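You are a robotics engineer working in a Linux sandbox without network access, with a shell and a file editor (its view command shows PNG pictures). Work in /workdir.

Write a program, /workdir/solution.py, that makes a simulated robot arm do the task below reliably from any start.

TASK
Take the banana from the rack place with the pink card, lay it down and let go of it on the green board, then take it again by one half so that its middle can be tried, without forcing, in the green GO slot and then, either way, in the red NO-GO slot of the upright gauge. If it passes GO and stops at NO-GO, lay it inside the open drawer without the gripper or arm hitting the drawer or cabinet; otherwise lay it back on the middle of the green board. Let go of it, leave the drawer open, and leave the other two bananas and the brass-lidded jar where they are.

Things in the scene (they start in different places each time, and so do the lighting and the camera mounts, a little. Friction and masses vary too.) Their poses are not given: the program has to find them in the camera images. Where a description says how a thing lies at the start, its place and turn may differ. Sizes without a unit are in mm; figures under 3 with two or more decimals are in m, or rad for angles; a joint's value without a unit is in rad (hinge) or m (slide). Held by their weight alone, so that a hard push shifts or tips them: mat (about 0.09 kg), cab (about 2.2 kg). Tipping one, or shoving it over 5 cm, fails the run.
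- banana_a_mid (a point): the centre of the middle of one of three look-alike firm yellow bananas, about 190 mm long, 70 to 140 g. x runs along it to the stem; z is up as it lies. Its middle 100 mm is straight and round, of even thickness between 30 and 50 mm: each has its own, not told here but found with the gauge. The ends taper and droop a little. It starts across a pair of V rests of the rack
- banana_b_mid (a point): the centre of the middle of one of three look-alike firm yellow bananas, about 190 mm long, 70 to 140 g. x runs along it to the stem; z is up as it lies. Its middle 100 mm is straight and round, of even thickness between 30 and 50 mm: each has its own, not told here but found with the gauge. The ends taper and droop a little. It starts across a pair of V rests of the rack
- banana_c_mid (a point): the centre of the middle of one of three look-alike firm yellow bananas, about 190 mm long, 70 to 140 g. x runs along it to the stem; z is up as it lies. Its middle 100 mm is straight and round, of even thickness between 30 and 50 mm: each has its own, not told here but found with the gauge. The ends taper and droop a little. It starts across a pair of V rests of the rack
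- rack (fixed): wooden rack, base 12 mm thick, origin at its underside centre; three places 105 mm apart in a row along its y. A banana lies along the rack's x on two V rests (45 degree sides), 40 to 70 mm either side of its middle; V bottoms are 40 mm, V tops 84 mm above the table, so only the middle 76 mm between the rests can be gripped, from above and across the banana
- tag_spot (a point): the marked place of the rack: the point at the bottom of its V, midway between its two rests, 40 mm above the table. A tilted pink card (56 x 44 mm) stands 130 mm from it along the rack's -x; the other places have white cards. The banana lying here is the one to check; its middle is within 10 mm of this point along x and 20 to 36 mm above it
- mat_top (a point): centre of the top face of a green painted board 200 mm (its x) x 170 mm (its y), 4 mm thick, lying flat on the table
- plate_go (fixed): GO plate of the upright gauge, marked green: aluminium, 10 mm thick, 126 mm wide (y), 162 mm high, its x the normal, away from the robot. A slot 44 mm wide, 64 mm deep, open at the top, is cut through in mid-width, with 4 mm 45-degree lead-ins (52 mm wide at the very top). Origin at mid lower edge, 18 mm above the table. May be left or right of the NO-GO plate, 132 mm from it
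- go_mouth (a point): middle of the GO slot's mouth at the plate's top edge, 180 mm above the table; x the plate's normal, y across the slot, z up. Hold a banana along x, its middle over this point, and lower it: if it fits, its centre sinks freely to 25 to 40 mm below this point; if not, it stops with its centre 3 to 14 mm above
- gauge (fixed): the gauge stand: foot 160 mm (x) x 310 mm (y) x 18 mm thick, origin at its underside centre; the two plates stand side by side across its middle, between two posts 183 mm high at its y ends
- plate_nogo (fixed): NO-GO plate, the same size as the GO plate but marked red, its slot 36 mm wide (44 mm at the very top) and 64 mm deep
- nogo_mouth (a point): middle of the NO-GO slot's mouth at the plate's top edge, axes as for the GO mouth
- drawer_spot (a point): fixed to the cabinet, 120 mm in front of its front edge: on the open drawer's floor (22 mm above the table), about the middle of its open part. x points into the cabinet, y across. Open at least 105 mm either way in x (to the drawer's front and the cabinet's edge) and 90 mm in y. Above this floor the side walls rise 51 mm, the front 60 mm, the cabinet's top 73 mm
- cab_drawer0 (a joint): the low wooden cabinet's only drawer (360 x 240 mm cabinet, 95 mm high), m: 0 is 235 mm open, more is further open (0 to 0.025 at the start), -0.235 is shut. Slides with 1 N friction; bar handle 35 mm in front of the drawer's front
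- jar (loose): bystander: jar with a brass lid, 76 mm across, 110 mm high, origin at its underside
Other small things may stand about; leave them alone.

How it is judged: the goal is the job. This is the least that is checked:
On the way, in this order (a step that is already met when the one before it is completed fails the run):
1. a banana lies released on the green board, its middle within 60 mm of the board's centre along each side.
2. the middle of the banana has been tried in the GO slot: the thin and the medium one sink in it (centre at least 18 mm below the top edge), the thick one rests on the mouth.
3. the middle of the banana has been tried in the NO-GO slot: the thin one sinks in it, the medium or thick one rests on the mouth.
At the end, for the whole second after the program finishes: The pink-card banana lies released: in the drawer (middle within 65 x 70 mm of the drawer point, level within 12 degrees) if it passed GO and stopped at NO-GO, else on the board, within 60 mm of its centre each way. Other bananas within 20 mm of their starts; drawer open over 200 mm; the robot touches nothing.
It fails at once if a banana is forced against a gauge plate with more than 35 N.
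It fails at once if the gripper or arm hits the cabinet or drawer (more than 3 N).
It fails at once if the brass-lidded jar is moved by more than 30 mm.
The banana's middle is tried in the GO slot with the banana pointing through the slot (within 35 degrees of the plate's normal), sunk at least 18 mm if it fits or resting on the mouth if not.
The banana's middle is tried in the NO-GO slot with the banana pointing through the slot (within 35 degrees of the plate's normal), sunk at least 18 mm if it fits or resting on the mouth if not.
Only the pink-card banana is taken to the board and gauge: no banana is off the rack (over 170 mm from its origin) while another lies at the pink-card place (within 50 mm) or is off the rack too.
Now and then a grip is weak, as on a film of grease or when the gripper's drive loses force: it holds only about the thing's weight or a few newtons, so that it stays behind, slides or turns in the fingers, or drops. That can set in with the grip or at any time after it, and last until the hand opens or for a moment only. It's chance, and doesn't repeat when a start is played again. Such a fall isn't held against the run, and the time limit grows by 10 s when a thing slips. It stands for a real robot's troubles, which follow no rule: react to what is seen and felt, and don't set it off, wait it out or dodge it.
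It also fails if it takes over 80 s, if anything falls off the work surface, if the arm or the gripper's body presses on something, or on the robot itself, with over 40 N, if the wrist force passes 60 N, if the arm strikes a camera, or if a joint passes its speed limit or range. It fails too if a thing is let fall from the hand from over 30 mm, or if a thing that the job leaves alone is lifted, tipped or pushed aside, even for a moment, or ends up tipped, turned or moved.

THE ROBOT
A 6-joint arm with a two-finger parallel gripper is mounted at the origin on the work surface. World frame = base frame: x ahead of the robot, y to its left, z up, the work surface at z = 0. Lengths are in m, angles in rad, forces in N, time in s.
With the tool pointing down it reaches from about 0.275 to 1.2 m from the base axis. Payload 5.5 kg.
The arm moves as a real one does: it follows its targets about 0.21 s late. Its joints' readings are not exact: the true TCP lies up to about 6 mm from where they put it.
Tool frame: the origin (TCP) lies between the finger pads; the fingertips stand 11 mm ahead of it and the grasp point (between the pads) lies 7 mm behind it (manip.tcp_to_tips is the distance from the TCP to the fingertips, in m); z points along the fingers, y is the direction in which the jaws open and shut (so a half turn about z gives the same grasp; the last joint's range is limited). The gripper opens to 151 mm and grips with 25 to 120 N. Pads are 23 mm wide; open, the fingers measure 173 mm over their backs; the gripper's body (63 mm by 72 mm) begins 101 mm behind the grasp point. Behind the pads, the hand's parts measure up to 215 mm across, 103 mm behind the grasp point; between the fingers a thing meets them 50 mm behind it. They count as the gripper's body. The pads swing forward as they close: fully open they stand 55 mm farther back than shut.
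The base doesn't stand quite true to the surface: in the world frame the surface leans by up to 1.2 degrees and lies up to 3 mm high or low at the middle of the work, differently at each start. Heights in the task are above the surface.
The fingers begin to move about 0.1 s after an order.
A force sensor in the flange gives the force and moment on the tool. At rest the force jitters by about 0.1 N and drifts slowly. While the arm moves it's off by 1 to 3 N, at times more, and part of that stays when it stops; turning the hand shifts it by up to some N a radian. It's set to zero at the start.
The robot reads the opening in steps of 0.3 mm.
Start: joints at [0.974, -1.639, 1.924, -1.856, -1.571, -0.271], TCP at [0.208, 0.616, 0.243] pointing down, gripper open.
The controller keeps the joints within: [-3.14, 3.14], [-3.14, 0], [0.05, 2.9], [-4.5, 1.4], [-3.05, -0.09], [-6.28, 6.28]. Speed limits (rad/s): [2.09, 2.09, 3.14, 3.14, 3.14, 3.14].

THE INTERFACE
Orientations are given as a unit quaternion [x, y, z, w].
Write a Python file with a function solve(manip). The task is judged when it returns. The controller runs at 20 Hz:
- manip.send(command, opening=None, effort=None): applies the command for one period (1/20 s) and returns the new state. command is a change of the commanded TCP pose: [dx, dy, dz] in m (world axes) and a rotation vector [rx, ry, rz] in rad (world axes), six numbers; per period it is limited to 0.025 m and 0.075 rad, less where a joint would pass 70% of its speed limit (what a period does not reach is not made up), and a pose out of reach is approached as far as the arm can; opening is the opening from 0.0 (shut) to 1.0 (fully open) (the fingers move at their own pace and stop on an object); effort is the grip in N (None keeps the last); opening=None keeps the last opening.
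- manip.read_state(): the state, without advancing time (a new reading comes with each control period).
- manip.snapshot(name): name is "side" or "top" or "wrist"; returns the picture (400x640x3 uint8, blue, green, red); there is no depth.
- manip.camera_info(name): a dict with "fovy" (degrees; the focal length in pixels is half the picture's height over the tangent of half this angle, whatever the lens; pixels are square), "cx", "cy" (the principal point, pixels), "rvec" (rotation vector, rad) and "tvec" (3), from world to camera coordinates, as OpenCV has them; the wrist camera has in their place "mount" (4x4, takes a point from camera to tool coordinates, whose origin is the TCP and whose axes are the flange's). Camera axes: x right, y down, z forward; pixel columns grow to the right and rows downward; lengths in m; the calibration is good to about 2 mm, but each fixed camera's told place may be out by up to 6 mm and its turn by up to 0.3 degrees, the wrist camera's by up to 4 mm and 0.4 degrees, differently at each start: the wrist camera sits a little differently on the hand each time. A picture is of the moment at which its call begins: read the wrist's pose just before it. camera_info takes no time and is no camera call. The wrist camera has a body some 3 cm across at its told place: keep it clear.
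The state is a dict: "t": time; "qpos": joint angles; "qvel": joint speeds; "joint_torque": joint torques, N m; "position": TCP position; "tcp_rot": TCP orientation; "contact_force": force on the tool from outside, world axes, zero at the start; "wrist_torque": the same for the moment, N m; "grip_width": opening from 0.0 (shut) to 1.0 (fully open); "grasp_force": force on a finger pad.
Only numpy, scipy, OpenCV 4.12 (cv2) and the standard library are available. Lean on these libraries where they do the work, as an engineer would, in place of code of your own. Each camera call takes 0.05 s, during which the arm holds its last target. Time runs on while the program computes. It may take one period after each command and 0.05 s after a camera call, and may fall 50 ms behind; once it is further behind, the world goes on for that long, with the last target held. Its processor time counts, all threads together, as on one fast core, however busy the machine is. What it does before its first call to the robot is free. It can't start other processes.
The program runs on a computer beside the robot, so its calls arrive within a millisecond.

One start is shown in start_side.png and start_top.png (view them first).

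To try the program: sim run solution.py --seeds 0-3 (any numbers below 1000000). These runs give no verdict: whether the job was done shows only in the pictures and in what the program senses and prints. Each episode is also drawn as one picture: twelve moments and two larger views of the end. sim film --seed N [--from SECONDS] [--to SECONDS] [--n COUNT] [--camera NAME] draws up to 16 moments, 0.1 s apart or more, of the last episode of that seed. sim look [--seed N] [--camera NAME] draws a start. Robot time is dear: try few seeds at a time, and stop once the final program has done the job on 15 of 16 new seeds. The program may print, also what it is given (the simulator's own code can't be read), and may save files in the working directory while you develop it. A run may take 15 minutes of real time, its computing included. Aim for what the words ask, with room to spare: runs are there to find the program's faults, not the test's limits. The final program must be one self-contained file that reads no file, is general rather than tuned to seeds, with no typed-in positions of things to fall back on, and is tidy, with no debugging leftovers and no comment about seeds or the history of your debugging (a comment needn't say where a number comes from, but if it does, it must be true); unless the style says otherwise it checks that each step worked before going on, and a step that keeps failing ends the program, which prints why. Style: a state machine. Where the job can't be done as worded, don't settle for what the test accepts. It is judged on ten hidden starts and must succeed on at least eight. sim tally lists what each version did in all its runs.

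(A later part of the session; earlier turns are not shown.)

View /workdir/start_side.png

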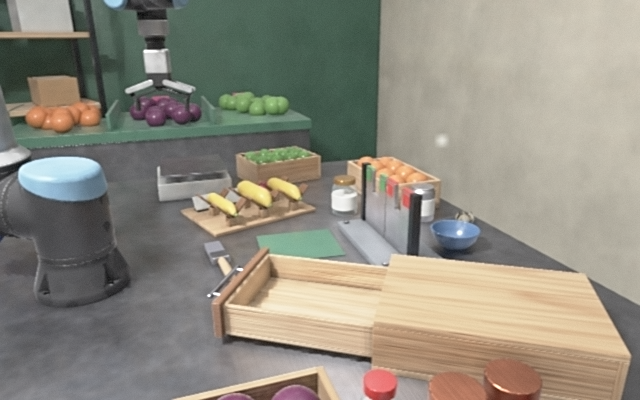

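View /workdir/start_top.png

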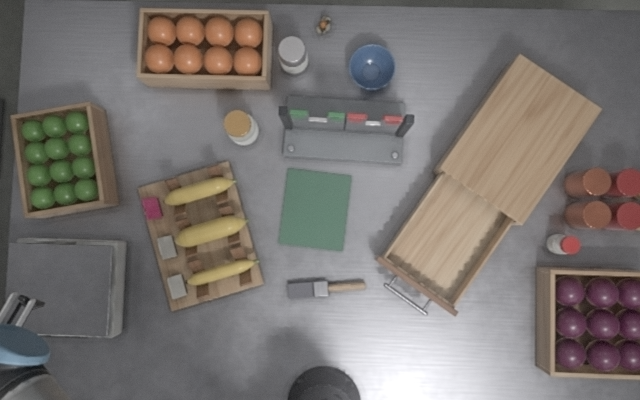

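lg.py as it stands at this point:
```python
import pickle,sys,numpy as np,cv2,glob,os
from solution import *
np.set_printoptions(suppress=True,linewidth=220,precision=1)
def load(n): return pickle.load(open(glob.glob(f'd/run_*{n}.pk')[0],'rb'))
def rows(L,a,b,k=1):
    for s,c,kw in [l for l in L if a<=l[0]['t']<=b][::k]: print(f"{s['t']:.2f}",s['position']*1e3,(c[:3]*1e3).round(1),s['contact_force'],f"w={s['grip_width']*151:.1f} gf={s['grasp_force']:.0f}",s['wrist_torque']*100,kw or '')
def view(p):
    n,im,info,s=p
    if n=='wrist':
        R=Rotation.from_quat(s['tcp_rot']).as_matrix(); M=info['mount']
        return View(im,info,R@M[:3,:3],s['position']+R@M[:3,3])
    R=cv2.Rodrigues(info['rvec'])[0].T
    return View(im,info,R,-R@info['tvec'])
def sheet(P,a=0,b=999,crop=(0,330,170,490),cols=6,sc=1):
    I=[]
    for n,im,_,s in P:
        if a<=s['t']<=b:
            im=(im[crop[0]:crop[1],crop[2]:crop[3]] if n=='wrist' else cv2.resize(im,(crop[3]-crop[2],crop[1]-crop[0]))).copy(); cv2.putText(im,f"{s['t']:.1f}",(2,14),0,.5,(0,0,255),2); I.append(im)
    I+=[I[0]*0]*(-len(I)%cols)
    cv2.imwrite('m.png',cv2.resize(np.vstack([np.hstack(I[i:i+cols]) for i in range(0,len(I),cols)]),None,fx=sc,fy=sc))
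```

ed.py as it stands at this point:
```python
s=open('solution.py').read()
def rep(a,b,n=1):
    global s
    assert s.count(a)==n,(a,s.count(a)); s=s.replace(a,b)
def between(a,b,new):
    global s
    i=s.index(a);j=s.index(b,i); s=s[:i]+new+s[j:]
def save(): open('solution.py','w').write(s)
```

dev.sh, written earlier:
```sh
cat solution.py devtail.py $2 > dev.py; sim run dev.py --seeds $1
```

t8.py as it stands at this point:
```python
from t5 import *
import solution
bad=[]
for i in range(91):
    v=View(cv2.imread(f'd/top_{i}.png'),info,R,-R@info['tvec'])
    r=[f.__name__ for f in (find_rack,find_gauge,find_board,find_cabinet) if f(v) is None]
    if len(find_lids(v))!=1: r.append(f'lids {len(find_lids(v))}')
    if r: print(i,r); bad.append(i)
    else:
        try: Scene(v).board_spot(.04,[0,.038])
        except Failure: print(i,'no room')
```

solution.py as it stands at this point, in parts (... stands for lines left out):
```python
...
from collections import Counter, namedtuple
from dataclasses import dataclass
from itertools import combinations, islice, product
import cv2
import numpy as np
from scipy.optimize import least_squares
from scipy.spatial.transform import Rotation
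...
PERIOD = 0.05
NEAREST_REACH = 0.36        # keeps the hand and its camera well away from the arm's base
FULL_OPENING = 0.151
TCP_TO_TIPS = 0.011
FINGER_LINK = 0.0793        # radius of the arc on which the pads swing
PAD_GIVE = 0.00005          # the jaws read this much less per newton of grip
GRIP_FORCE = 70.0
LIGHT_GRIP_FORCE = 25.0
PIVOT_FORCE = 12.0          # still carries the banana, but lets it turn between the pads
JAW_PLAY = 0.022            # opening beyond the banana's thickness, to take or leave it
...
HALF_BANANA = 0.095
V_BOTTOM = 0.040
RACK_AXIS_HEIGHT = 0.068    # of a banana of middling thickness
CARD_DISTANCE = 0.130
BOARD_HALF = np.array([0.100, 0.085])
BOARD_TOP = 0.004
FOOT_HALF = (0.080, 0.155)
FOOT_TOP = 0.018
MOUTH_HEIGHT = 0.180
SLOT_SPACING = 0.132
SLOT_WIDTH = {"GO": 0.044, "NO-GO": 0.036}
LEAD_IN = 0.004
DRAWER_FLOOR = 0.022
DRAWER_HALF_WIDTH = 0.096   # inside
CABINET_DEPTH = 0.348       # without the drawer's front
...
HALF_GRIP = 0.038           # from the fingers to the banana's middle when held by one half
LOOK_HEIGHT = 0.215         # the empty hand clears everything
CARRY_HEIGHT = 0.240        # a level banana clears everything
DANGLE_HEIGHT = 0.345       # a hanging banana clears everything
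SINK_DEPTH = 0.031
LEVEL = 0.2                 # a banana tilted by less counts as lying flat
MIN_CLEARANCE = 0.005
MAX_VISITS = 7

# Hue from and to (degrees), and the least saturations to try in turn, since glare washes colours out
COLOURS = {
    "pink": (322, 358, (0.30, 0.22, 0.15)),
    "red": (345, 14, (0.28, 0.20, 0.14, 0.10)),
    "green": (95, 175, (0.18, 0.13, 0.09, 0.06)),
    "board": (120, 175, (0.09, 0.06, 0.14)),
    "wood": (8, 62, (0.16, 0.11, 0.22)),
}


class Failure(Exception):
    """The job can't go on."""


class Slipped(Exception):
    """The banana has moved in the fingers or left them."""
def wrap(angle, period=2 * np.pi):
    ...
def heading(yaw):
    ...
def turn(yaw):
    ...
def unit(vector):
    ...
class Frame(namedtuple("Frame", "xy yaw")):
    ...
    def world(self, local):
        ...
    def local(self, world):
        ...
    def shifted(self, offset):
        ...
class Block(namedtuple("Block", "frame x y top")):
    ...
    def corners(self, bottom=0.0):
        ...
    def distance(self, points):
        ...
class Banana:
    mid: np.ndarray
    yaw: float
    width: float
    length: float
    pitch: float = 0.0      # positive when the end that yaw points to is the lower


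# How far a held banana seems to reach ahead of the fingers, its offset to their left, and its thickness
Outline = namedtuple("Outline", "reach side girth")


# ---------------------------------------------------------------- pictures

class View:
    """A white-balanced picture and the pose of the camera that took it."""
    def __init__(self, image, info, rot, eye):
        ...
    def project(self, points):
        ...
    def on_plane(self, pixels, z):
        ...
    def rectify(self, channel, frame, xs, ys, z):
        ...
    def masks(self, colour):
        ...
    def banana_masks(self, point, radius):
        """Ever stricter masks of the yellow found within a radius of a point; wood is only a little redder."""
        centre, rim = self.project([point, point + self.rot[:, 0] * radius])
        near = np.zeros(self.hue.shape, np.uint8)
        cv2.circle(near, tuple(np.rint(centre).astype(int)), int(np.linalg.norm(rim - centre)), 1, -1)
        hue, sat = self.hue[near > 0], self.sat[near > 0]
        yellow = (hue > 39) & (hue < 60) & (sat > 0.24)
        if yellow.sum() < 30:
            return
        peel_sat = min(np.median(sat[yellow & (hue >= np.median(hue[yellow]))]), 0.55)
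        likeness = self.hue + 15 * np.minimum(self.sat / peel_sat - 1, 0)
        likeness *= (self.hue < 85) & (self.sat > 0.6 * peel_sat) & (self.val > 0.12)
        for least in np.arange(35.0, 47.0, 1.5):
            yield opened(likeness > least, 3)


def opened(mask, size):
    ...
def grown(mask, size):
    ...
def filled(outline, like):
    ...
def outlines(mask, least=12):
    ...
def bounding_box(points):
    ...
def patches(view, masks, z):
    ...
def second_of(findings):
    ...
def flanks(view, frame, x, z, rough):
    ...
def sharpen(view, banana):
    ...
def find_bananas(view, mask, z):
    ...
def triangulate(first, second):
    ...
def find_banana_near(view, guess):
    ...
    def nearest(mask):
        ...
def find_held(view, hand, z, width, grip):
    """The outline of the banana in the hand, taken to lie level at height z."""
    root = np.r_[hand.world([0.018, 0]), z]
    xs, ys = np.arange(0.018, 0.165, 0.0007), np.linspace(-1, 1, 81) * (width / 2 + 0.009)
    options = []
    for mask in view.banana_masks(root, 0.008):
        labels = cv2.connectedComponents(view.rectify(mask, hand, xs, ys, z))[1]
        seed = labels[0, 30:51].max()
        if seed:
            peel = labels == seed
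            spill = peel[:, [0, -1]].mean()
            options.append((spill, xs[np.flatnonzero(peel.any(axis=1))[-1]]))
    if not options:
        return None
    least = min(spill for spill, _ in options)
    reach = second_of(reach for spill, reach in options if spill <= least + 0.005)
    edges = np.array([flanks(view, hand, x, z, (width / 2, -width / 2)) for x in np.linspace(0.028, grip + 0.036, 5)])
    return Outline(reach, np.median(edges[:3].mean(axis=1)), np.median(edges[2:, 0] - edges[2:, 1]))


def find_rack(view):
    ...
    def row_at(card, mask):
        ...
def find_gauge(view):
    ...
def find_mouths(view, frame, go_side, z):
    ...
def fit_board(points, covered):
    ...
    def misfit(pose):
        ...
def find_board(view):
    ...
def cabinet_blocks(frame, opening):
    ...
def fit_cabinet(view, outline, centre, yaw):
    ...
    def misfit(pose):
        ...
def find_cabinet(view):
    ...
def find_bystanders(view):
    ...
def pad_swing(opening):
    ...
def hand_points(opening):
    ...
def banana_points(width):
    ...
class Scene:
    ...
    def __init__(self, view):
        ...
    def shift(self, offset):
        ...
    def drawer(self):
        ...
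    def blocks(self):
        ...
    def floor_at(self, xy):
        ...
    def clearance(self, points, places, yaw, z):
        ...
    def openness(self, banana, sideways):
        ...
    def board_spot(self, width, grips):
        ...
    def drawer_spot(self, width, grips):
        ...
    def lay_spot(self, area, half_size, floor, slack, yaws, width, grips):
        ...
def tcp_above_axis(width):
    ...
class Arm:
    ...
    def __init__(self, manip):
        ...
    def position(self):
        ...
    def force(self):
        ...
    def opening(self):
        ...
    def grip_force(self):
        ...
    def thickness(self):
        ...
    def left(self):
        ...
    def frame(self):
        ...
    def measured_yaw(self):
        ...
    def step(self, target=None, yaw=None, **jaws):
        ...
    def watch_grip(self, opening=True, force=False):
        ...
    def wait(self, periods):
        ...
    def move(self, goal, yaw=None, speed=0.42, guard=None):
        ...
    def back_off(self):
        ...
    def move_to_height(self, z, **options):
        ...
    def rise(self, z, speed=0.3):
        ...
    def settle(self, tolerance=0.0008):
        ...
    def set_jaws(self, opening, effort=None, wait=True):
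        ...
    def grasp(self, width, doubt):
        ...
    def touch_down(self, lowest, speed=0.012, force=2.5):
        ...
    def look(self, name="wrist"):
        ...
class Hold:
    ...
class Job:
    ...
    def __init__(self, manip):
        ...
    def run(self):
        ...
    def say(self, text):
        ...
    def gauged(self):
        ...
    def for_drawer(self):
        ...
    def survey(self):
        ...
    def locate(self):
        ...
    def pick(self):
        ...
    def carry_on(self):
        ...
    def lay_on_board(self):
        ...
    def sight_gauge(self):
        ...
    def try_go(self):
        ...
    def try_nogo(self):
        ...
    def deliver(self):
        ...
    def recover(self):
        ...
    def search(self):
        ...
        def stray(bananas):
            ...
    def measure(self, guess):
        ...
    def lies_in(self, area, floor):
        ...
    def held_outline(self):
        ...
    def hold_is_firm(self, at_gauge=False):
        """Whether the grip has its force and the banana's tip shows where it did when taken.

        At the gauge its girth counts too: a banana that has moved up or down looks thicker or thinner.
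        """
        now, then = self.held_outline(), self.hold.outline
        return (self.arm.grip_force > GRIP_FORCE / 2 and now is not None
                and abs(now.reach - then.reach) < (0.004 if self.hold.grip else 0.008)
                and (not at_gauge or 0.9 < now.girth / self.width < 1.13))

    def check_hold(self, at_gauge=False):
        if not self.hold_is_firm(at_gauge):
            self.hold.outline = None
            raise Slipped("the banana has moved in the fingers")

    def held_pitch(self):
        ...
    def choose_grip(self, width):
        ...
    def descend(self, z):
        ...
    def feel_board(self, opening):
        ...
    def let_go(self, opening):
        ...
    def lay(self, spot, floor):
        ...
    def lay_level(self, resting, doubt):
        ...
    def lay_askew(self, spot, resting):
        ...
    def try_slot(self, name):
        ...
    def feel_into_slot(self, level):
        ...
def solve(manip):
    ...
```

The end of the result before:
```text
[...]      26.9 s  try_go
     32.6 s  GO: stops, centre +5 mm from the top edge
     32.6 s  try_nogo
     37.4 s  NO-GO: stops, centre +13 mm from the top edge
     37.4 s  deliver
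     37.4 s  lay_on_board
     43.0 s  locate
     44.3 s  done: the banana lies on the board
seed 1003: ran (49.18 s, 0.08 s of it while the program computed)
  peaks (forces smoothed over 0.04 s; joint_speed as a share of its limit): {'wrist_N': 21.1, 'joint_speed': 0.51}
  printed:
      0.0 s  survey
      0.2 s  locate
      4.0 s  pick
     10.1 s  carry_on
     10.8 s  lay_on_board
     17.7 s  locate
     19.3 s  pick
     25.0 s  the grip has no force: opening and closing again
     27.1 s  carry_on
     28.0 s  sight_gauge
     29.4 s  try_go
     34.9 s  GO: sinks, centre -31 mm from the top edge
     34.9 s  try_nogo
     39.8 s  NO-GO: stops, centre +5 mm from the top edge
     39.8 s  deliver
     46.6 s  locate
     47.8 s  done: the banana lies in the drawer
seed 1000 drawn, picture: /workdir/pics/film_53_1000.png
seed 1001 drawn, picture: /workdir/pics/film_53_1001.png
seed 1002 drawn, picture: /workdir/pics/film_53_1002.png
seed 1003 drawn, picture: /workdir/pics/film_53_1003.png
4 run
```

```bash
cd /workdir; md5sum solution.py; F='^ +[0-9.]+ s  (survey|locate|pick|carry_on|lay_on_board|sight_gauge|try_go|try_nogo|deliver)$|printed'; sim run solution.py --seeds 1004-1009 > f2.txt; grep -Ev "$F" f2.txt
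```

```text
99c30fa8e810524146534c45849054a0  solution.py
seed 1004: ran (47.95 s)
  peaks (forces smoothed over 0.04 s; joint_speed as a share of its limit): {'wrist_N': 15.94, 'joint_speed': 0.45}
     35.1 s  GO: stops, centre +4 mm from the top edge
     39.7 s  NO-GO: stops, centre +12 mm from the top edge
     46.6 s  done: the banana lies on the board
seed 1005: ran (47.15 s, 0.1 s of it while the program computed)
  peaks (forces smoothed over 0.04 s; joint_speed as a share of its limit): {'wrist_N': 20.52, 'joint_speed': 0.62}
     32.7 s  GO: sinks, centre -31 mm from the top edge
     37.7 s  NO-GO: stops, centre +5 mm from the top edge
     45.8 s  done: the banana lies in the drawer
seed 1006: ran (46.32 s, 0.07 s of it while the program computed)
  peaks (forces smoothed over 0.04 s; joint_speed as a share of its limit): {'wrist_N': 17.34, 'joint_speed': 0.57}
     32.5 s  GO: sinks, centre -31 mm from the top edge
     38.0 s  NO-GO: sinks, centre -31 mm from the top edge
     45.0 s  done: the banana lies on the board
seed 1007: ran (45.45 s)
  peaks (forces smoothed over 0.04 s; joint_speed as a share of its limit): {'wrist_N': 15.0, 'joint_speed': 0.51}
     32.5 s  GO: stops, centre +8 mm from the top edge
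     37.0 s  NO-GO: stops, centre +15 mm from the top edge
     44.1 s  done: the banana lies on the board
seed 1008: ran (46.62 s, 0.07 s of it while the program computed)
  peaks (forces smoothed over 0.04 s; joint_speed as a share of its limit): {'wrist_N': 19.72, 'joint_speed': 0.59}
     33.8 s  GO: stops, centre +6 mm from the top edge
     38.4 s  NO-GO: stops, centre +14 mm from the top edge
     45.3 s  done: the banana lies on the board
seed 1009: ran (47.11 s, 0.06 s of it while the program computed)
  peaks (forces smoothed over 0.04 s; joint_speed as a share of its limit): {'wrist_N': 19.34, 'joint_speed': 0.45}
     33.3 s  GO: sinks, centre -31 mm from the top edge
     38.8 s  NO-GO: sinks, centre -31 mm from the top edge
     45.8 s  done: the banana lies on the board
seed 1004 drawn, picture: /workdir/pics/film_59_1004.png
seed 1005 drawn, picture: /workdir/pics/film_59_1005.png
seed 1006 drawn, picture: /workdir/pics/film_59_1006.png
seed 1007 drawn, picture: /workdir/pics/film_59_1007.png
seed 1008 drawn, picture: /workdir/pics/film_59_1008.png
seed 1009 drawn, picture: /workdir/pics/film_59_1009.png
6 run
```

```bash
cd /workdir; F='^ +[0-9.]+ s  (survey|locate|pick|carry_on|lay_on_board|sight_gauge|try_go|try_nogo|deliver)$|printed'; sim run solution.py --seeds 1010-1015 > f3.txt; grep -Ev "$F" f3.txt; awk '/^seed 1004:/,/done/' f2.txt
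```

```text
seed 1010: ran (46.18 s, 0.07 s of it while the program computed)
  peaks (forces smoothed over 0.04 s; joint_speed as a share of its limit): {'wrist_N': 20.97, 'joint_speed': 0.42}
     32.5 s  GO: sinks, centre -31 mm from the top edge
     37.9 s  NO-GO: sinks, centre -31 mm from the top edge
     44.8 s  done: the banana lies on the board
seed 1011: stopped at 90.00 s: out of time (90.0 s, 0.08 s of it while the program computed)
  peaks (forces smoothed over 0.04 s; joint_speed as a share of its limit): {'wrist_N': 28.73, 'joint_speed': 0.42}
     11.9 s  slip: the banana has moved in the fingers
     11.9 s  recover
     12.2 s  the banana hangs about 8 degrees off level
     28.3 s  slip: the banana has moved in the fingers
     28.3 s  recover
     30.2 s  the banana hangs about 0 degrees off level
     43.8 s  slip: the banana has moved in the fingers
     43.8 s  recover
     45.7 s  the banana hangs about 2 degrees off level
     59.5 s  slip: the banana has moved in the fingers
     59.5 s  recover
     61.4 s  the banana hangs about 2 degrees off level
     72.2 s  slip on lifting: the grip has lost its force
     82.7 s  slip: the banana has moved in the fingers
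     82.7 s  recover
     84.6 s  the banana hangs about 12 degrees off level
seed 1012: ran (44.58 s, 0.07 s of it while the program computed)
  peaks (forces smoothed over 0.04 s; joint_speed as a share of its limit): {'wrist_N': 16.28, 'joint_speed': 0.56}
     31.4 s  GO: stops, centre +6 mm from the top edge
     36.3 s  NO-GO: stops, centre +11 mm from the top edge
     43.2 s  done: the banana lies on the board
seed 1013: ran (46.77 s, 0.07 s of it while the program computed)
  peaks (forces smoothed over 0.04 s; joint_speed as a share of its limit): {'wrist_N': 18.53, 'joint_speed': 0.55}
     33.0 s  GO: sinks, centre -31 mm from the top edge
     38.4 s  NO-GO: sinks, centre -31 mm from the top edge
     45.4 s  done: the banana lies on the board
seed 1014: ran (46.26 s, 0.06 s of it while the program computed)
  peaks (forces smoothed over 0.04 s; joint_speed as a share of its limit): {'wrist_N': 20.12, 'joint_speed': 0.49}
     12.4 s  slip: the grip has lost its force
     12.4 s  recover
     12.6 s  the banana still sits as it did
     33.1 s  GO: sinks, centre -31 mm from the top edge
     37.9 s  NO-GO: stops, centre +7 mm from the top edge
     44.9 s  done: the banana lies in the drawer
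seed 1015: ran (46.28 s, 0.08 s of it while the program computed)
  peaks (forces smoothed over 0.04 s; joint_speed as a share of its limit): {'wrist_N': 16.82, 'joint_speed': 0.53}
     32.0 s  GO: sinks, centre -31 mm from the top edge
     36.9 s  NO-GO: stops, centre +5 mm from the top edge
     44.9 s  done: the banana lies in the drawer
seed 1010 drawn, picture: /workdir/pics/film_65_1010.png
seed 1011 drawn, picture: /workdir/pics/film_65_1011.png
seed 1012 drawn, picture: /workdir/pics/film_65_1012.png
seed 1013 drawn, picture: /workdir/pics/film_65_1013.png
seed 1014 drawn, picture: /workdir/pics/film_65_1014.png
seed 1015 drawn, picture: /workdir/pics/film_65_1015.png
6 run
seed 1004: ran (47.95 s)
  peaks (forces smoothed over 0.04 s; joint_speed as a share of its limit): {'wrist_N': 15.94, 'joint_speed': 0.45}
  printed:
      0.0 s  survey
      0.1 s  locate
      3.9 s  pick
      9.8 s  carry_on
     10.6 s  lay_on_board
     17.9 s  locate
     19.5 s  pick
     26.4 s  carry_on
     27.4 s  sight_gauge
     28.6 s  try_go
     35.1 s  GO: stops, centre +4 mm from the top edge
     35.1 s  try_nogo
     39.7 s  NO-GO: stops, centre +12 mm from the top edge
     39.7 s  deliver
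     39.7 s  lay_on_board
     45.3 s  locate
     46.6 s  done: the banana lies on the board
```

```bash
cd /workdir; awk '/^seed 1011:/,/^seed 1012/' f3.txt | head -32; sim film --seed 1011 --from 9 --to 29 --n 16 --camera wrist; python3 -c "
import cv2,numpy as np,glob
I=[]
for s in range(1000,1016):
    im=cv2.imread(glob.glob(f'pics/film_*_{s}.png')[0])[675:,600:][20:380,60:540].copy(); cv2.putText(im,str(s),(5,25),0,.8,(0,0,255),2); I.append(im)
cv2.imwrite('m.png',np.vstack([np.hstack(I[i:i+4]) for i in range(0,16,4)]))"; ls pics | grep part
```

View /workdir/m.png

```text
seed 1011: stopped at 90.00 s: out of time (90.0 s, 0.08 s of it while the program computed)
  peaks (forces smoothed over 0.04 s; joint_speed as a share of its limit): {'wrist_N': 28.73, 'joint_speed': 0.42}
  printed:
      0.0 s  survey
      0.2 s  locate
      3.6 s  pick
      9.7 s  carry_on
     10.5 s  lay_on_board
     11.9 s  slip: the banana has moved in the fingers
     11.9 s  recover
     12.1 s  lay_on_board
     12.2 s  the banana hangs about 8 degrees off level
     17.2 s  locate
     18.8 s  pick
     25.4 s  carry_on
     26.3 s  sight_gauge
     27.5 s  try_go
     28.3 s  slip: the banana has moved in the fingers
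     28.3 s  recover
     29.2 s  lay_on_board
     30.2 s  the banana hangs about 0 degrees off level
     35.2 s  locate
     36.6 s  pick
     41.0 s  carry_on
     41.9 s  sight_gauge
     43.1 s  try_go
     43.8 s  slip: the banana has moved in the fingers
     43.8 s  recover
     44.8 s  lay_on_board
     45.7 s  the banana hangs about 2 degrees off level
     50.8 s  locate
     52.2 s  pick
picture: /workdir/pics/part_1_1011.png
part_0_3.png
part_1_1011.png
```

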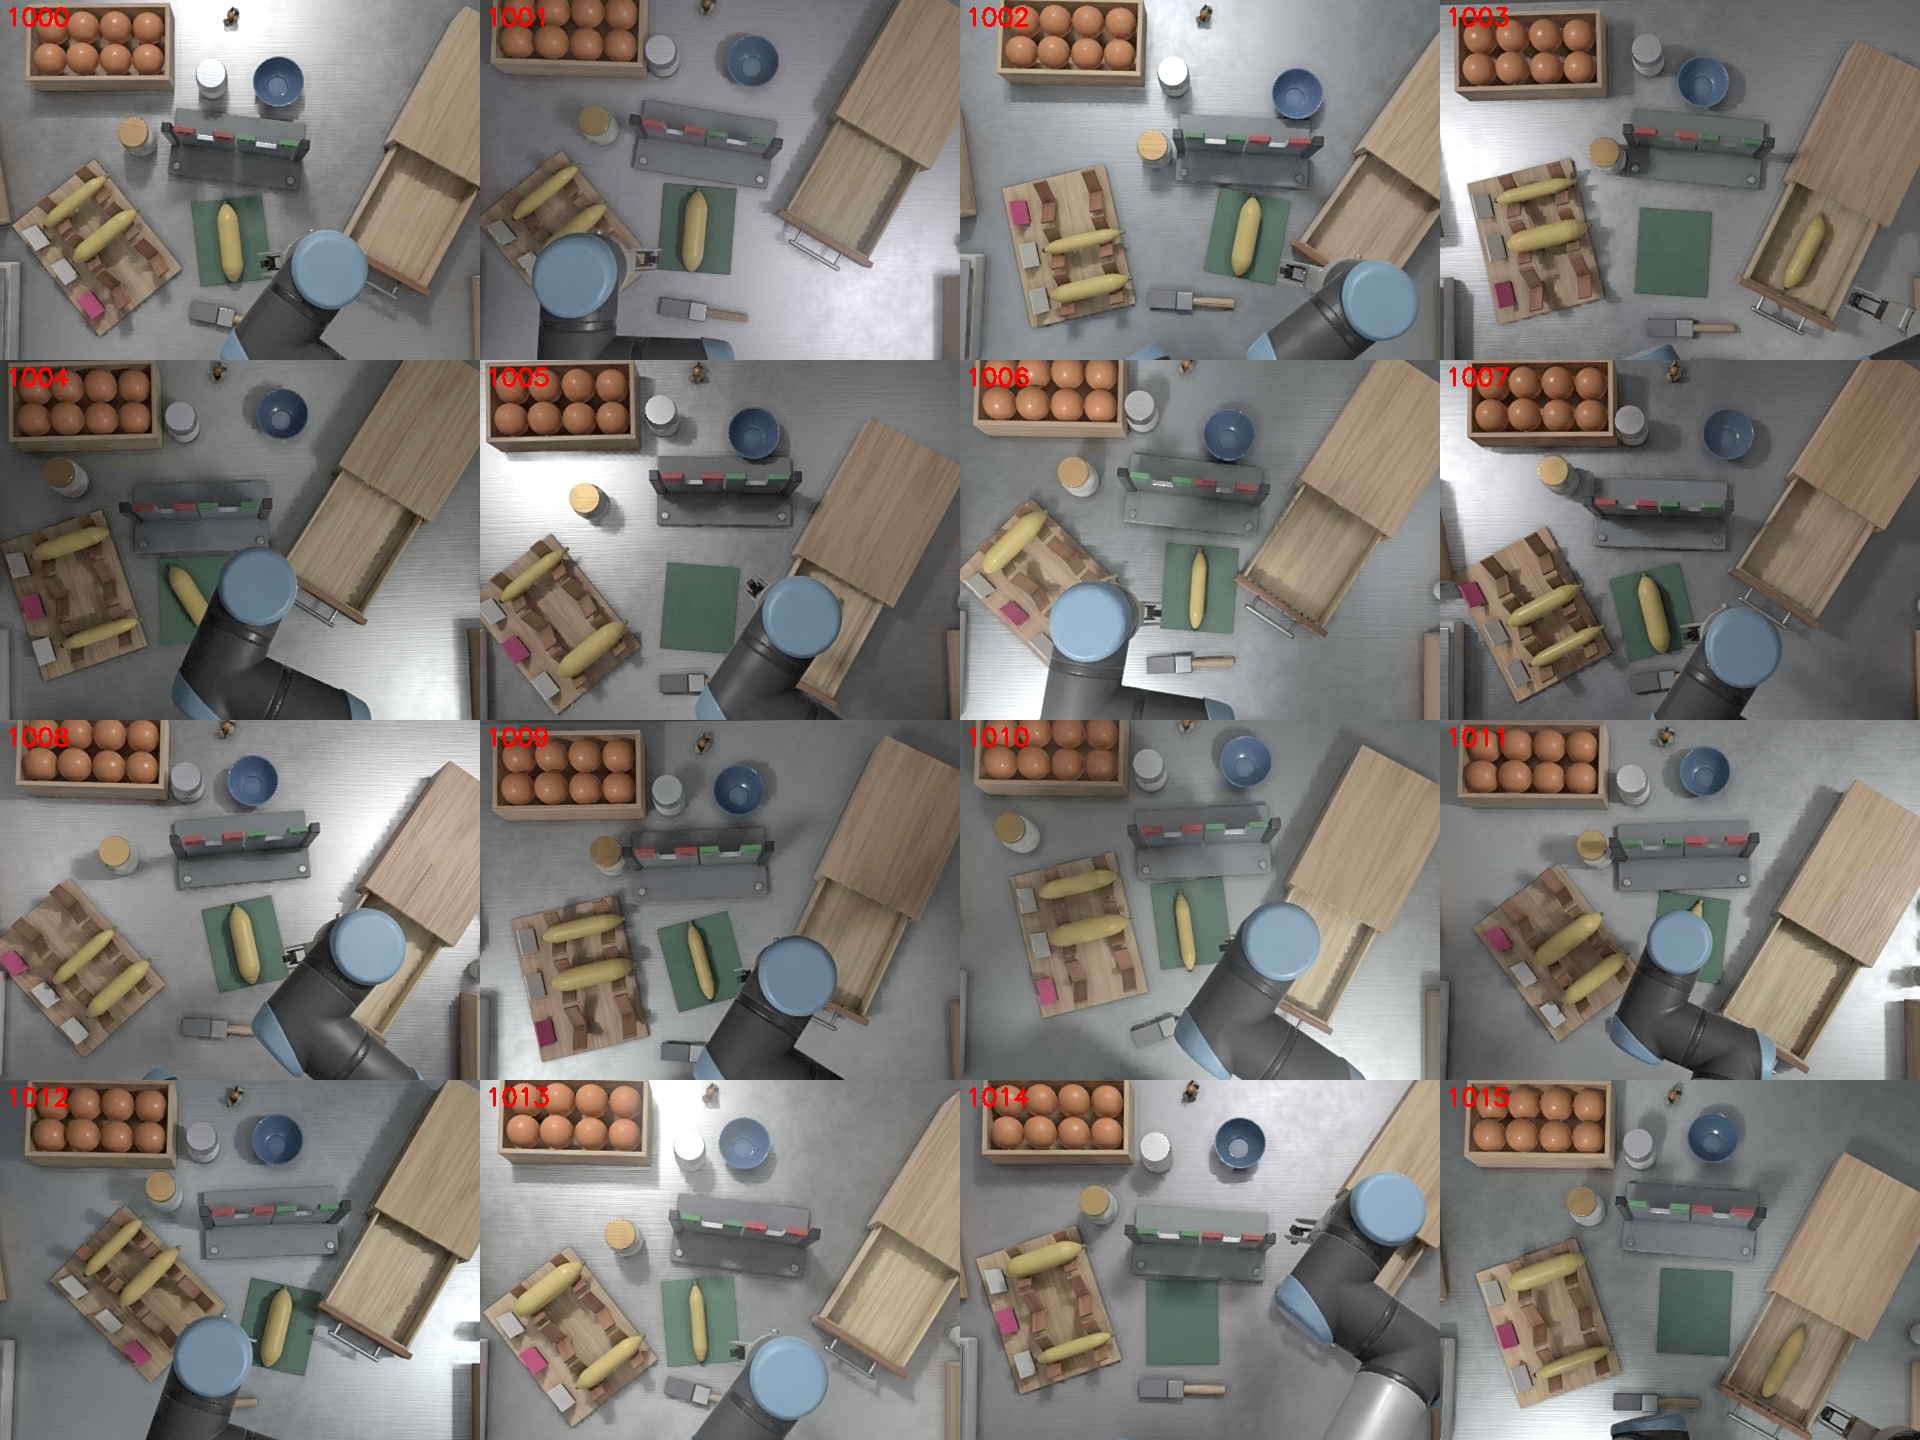

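```bash
cd /workdir; cp solution.py v1.py; cat > stop30.py <<'E'
def inject(s,c,k):
    if s.m.read_state()['t']>30: raise Failure('dev stop')
    return k
E
sh dev.sh 1011 stop30.py | cut -c1-150 > o.txt; cat o.txt; python3 -c "
from lg import *
L,P=load(open('o.txt').read().split('d/run_')[1][:9]); sheet(P,8,40,cols=6)"
```

View /workdir/m.png

```text
seed 1011: ran (31.33 s, 0.13 s of it while the program computed)
  peaks (forces smoothed over 0.04 s; joint_speed as a share of its limit): {'wrist_N': 15.55, 'joint_speed': 0.42}
  printed:
      0.0 s  survey
      0.2 s  locate
      3.7 s      measure [588.1 306.5 68.4] d=[-0.2 1.6 0.4] w,l=[31.9 169.4] yaw,pitch=[-52.    5.1] table=[0.0]
      3.7 s  pick
      9.2 s      held_outline [83.8 1.6 31.8] w=27.8 gf=70
      9.8 s      held_outline [84.5 1.7 32.0] w=27.8 gf=71
      9.8 s  carry_on
     10.5 s  lay_on_board
     11.9 s      held_outline [83.1 -0.5 31.0] w=27.8 gf=71
     13.9 s      held_outline [92.9 0.2 31.9] w=27.8 gf=71
     13.9 s  slip just above the floor: the banana has moved in the fingers
     15.5 s  locate
     17.0 s      measure [503.2 -21.1 17.1] d=[-4.9 1.0 -8.4] w,l=[32.9 179.6] yaw,pitch=[-23.7  -1.2] table=[5.9]
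     17.0 s  pick
     23.1 s      held_outline [133.5 0.2 31.8] w=28.1 gf=70
     23.7 s      held_outline [133.5 0.1 31.9] w=27.8 gf=71
     23.7 s  carry_on
     24.6 s  sight_gauge
     25.7 s      held_outline [132.8 -0.6 31.6] w=27.8 gf=71
     25.8 s  try_go
     26.5 s      held_outline [132.1 -0.2 31.6] w=27.8 gf=71
     26.6 s      held_outline [132.8 -0.3 31.6] w=27.8 gf=71
     29.1 s      held_outline [124.4 -0.2 31.9] w=27.8 gf=71
     29.1 s  slip: the banana has moved in the fingers
     29.1 s  recover
    Stopped: dev stop
    d/run_227259208.pk
seed 1011 drawn, picture: /workdir/pics/film_66_1011.png
1 run
```

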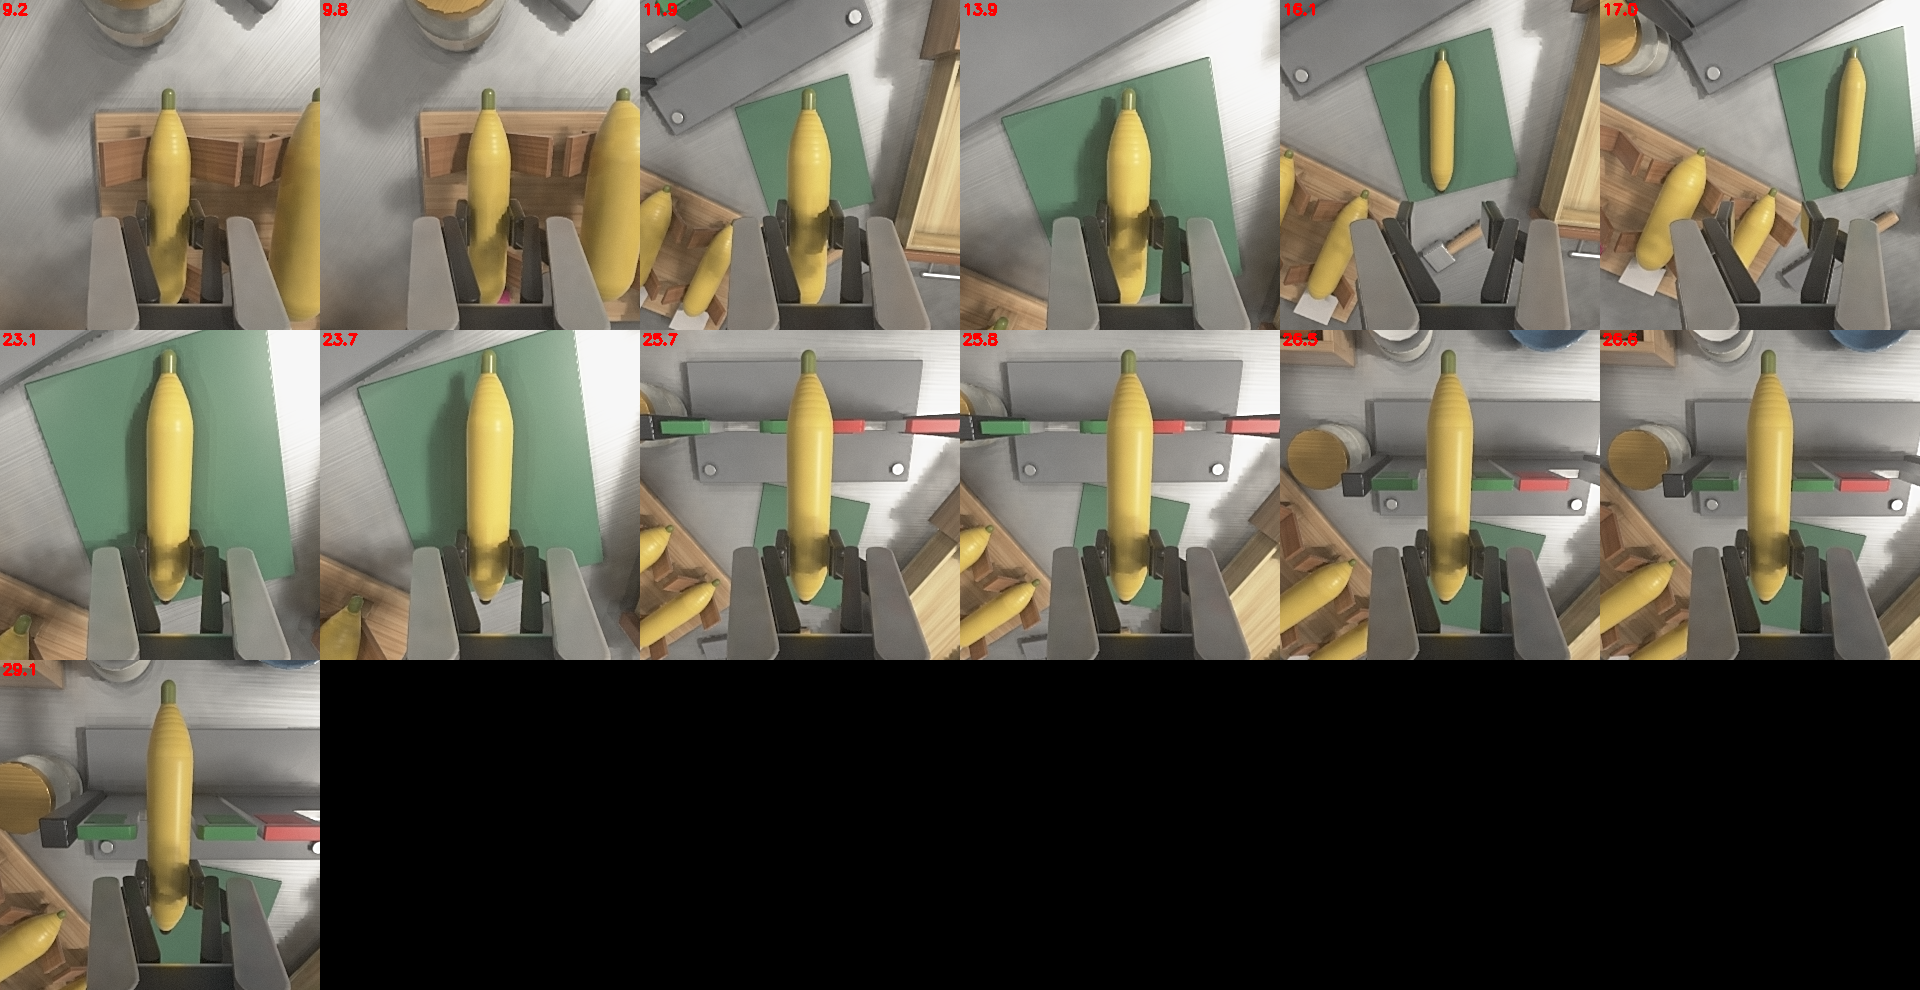

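```bash
cd /workdir; python3 - <<'E'
from ed import *
between("    options = []\n    for mask in view.banana_masks(root","    edges = np.array([flanks(view, hand",'''    yellow = view.rectify((view.hue < STEM_HUE).astype(np.uint8), hand, xs, ys, z) > 0
    options = []
    for mask in view.banana_masks(root, 0.008):
        labels = cv2.connectedComponents(view.rectify(mask, hand, xs, ys, z))[1]
        seed = labels[0, 30:51].max()
        if seed:
            whole = labels == seed
            ends = [xs[rows].max(initial=0.0) for rows in (whole.any(axis=1), (whole & yellow).sum(axis=1) > 8)]
            options.append((whole[:, [0, -1]].mean(), ends))
    if not options:
        return None
    least_spill = min(spill for spill, _ in options)
    reach, peel = second_of(ends for spill, ends in options if spill <= least_spill + 0.005)
''')
rep("return Outline(reach, np.median(edges[:3]","return Outline(reach, peel, np.median(edges[:3]")
rep('''# How far a held banana seems to reach ahead of the fingers, its offset to their left, and its thickness
Outline = namedtuple("Outline", "reach side girth")''','''# How far ahead of the fingers a held banana and its yellow peel seem to end, its offset to their left, its thickness
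Outline = namedtuple("Outline", "reach peel side girth")''')
rep('''    "wood": (8, 62, (0.16, 0.11, 0.22)),
}
''','''    "wood": (8, 62, (0.16, 0.11, 0.22)),
}
STEM_HUE = 57               # between the peel's yellow and the stem's green
''')
between("        \"\"\"Whether the grip has its force","    def check_hold",'''        """Whether the grip has its force and the banana's end shows where it did when taken.

        A glint can hide the stem, so the peel's end may vouch for it. At the gauge the girth counts
        too: a banana that has moved up or down looks thicker or thinner.
        """
        now, then = self.held_outline(), self.hold.outline
        if now is None or self.arm.grip_force < GRIP_FORCE / 2:
            return False
        moved = min(abs(now.reach - then.reach), abs(now.peel - then.peel))
        return moved < (0.004 if self.hold.grip else 0.008) and (not at_gauge or 0.9 < now.girth / self.width < 1.13)

''')
rep("(self.hue < 85) & (self.sat > 0.6 * peel_sat) & (self.val > 0.12)","(self.hue < 85) & (self.sat > least_sat) & (self.val > 0.12)")
rep("        likeness = self.hue + 15","        least_sat = peel_sat * np.where(self.hue > STEM_HUE, 0.45, 0.6)\n        likeness = self.hue + 15")
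save()
E
cat > t10.py <<'E'
from lg import *
import v1
for f in sorted(glob.glob('d/run_*')):
    L,P=pickle.load(open(f,'rb')); H=[];cur=[]
    for p in P:
        s=p[3]
        if p[0]=='wrist' and s['grasp_force']>1:
            x=Rotation.from_quat(s['tcp_rot']).apply([1,0,0]); fr=Frame(s['position'][:2],np.arctan2(x[1],x[0])); w=s['grip_width']*.151+5e-5*s['grasp_force']
            r=find_held(view(p),fr,s['position'][2]-tcp_above_axis(w),w,.038)
            if r: cur.append(r[:2])
        elif cur: H.append(np.array(cur)*1e3); cur=[]
    if cur: H.append(np.array(cur)*1e3)
    sc=Scene(view(P[0])); g=sc.target; b=[find_banana_near(view(p),g) for p in P[1:3]]
    print(f[-9:-3],[round(x.length*1e3) for x in b if x],' | '.join(f'{h[0,0]:.0f}/{h[0,1]:.0f} d {abs(h-h[0]).max(0)} both {abs(h-h[0]).min(1).max():.1f}' for h in H))
E
python3 t10.py; sed -i 's/find_lids(v))!=1/find_bystanders(v))<1/' t8.py; python3 t8.py; awk 'length>120{print FNR}' solution.py
```

```text
031028 [184, 184] 93/80 d [0.7 0.7] both 0.0 | 133/120 d [4.2 2.8] both 2.8 | 132/119 d [0. 0.] both 0.0 | 133/119 d [0.7 0. ] both 0.0 | 133/119 d [0.7 0. ] both 0.0
221444 [183, 184] 
274369 [184, 184] 94/81 d [0.  0.7] both 0.0 | 132/120 d [0.7 0.7] both 0.7
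304474 [186, 188] 97/90 d [0.  1.4] both 0.0 | 132/124 d [3.5 4.2] both 3.5 | 132/124 d [0.7 1.4] both 0.7
472705 [185, 184] 94/82 d [0.7 1.4] both 0.7 | 131/119 d [0.7 0. ] both 0.0
474727 [186, 185] 95/87 d [0. 0.] both 0.0 | 131/124 d [0.7 0.7] both 0.7
478062 [180, 182] 94/81 d [0. 0.] both 0.0 | 130/118 d [0. 0.] both 0.0
508247 [183, 183] 94/82 d [0. 0.] both 0.0 | 95/83 d [0. 0.] both 0.0 | 131/119 d [ 1.4 11.9] both 1.4
620630 [178, 178] 93/84 d [0.  0.7] both 0.0 | 132/123 d [0.7 0.7] both 0.7
621832 [188, 187] 94/85 d [0.  0.7] both 0.0 | 130/120 d [ 1.4 10.5] both 1.4
633910 [180, 180] 93/84 d [0.  1.4] both 0.0 | 131/122 d [0.7 8.4] both 0.0
877019 [180, 181] 93/84 d [0. 0.] both 0.0
916707 [188, 187] 94/85 d [0.  0.7] both 0.0 | 130/120 d [17.5 16.1] both 16.1
979111 [186, 185] 95/87 d [0. 0.] both 0.0 | 131/123 d [0.7 0.7] both 0.7 | 82/80 d [1.4 0. ] both 0.0
182259 [178, 178] 93/84 d [0.  1.4] both 0.0 | 131/123 d [0.7 0.7] both 0.0 | 129/129 d [0.  1.4] both 0.0
191705 [180, 181] 93/84 d [0. 0.] both 0.0 | 144/144 d [0. 0.] both 0.0 | 138/128 d [ 1.4 10.5] both 1.4
200279 [188, 187] 94/85 d [0.  0.7] both 0.0 | 131/121 d [26.6 24.5] both 24.5 | 131/122 d [1.4 9.8] both 1.4
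650376 [179, 178] 93/84 d [0.7 0. ] both 0.0 | 131/122 d [0.7 9.1] both 0.7
659786 [180, 177] 95/87 d [0.7 0. ] both 0.0 | 133/125 d [5.6 4.9] both 4.9
664132 [182, 183] 94/82 d [0.  0.7] both 0.0 | 132/120 d [0.7 0. ] both 0.0
664226 [180, 179] 94/81 d [0.  0.7] both 0.0 | 131/118 d [0.7 0. ] both 0.0
259208 [178, 177] 93/81 d [0.7 0.7] both 0.7 | 133/122 d [0.  0.7] both 0.0
22 no room
49 no room
```

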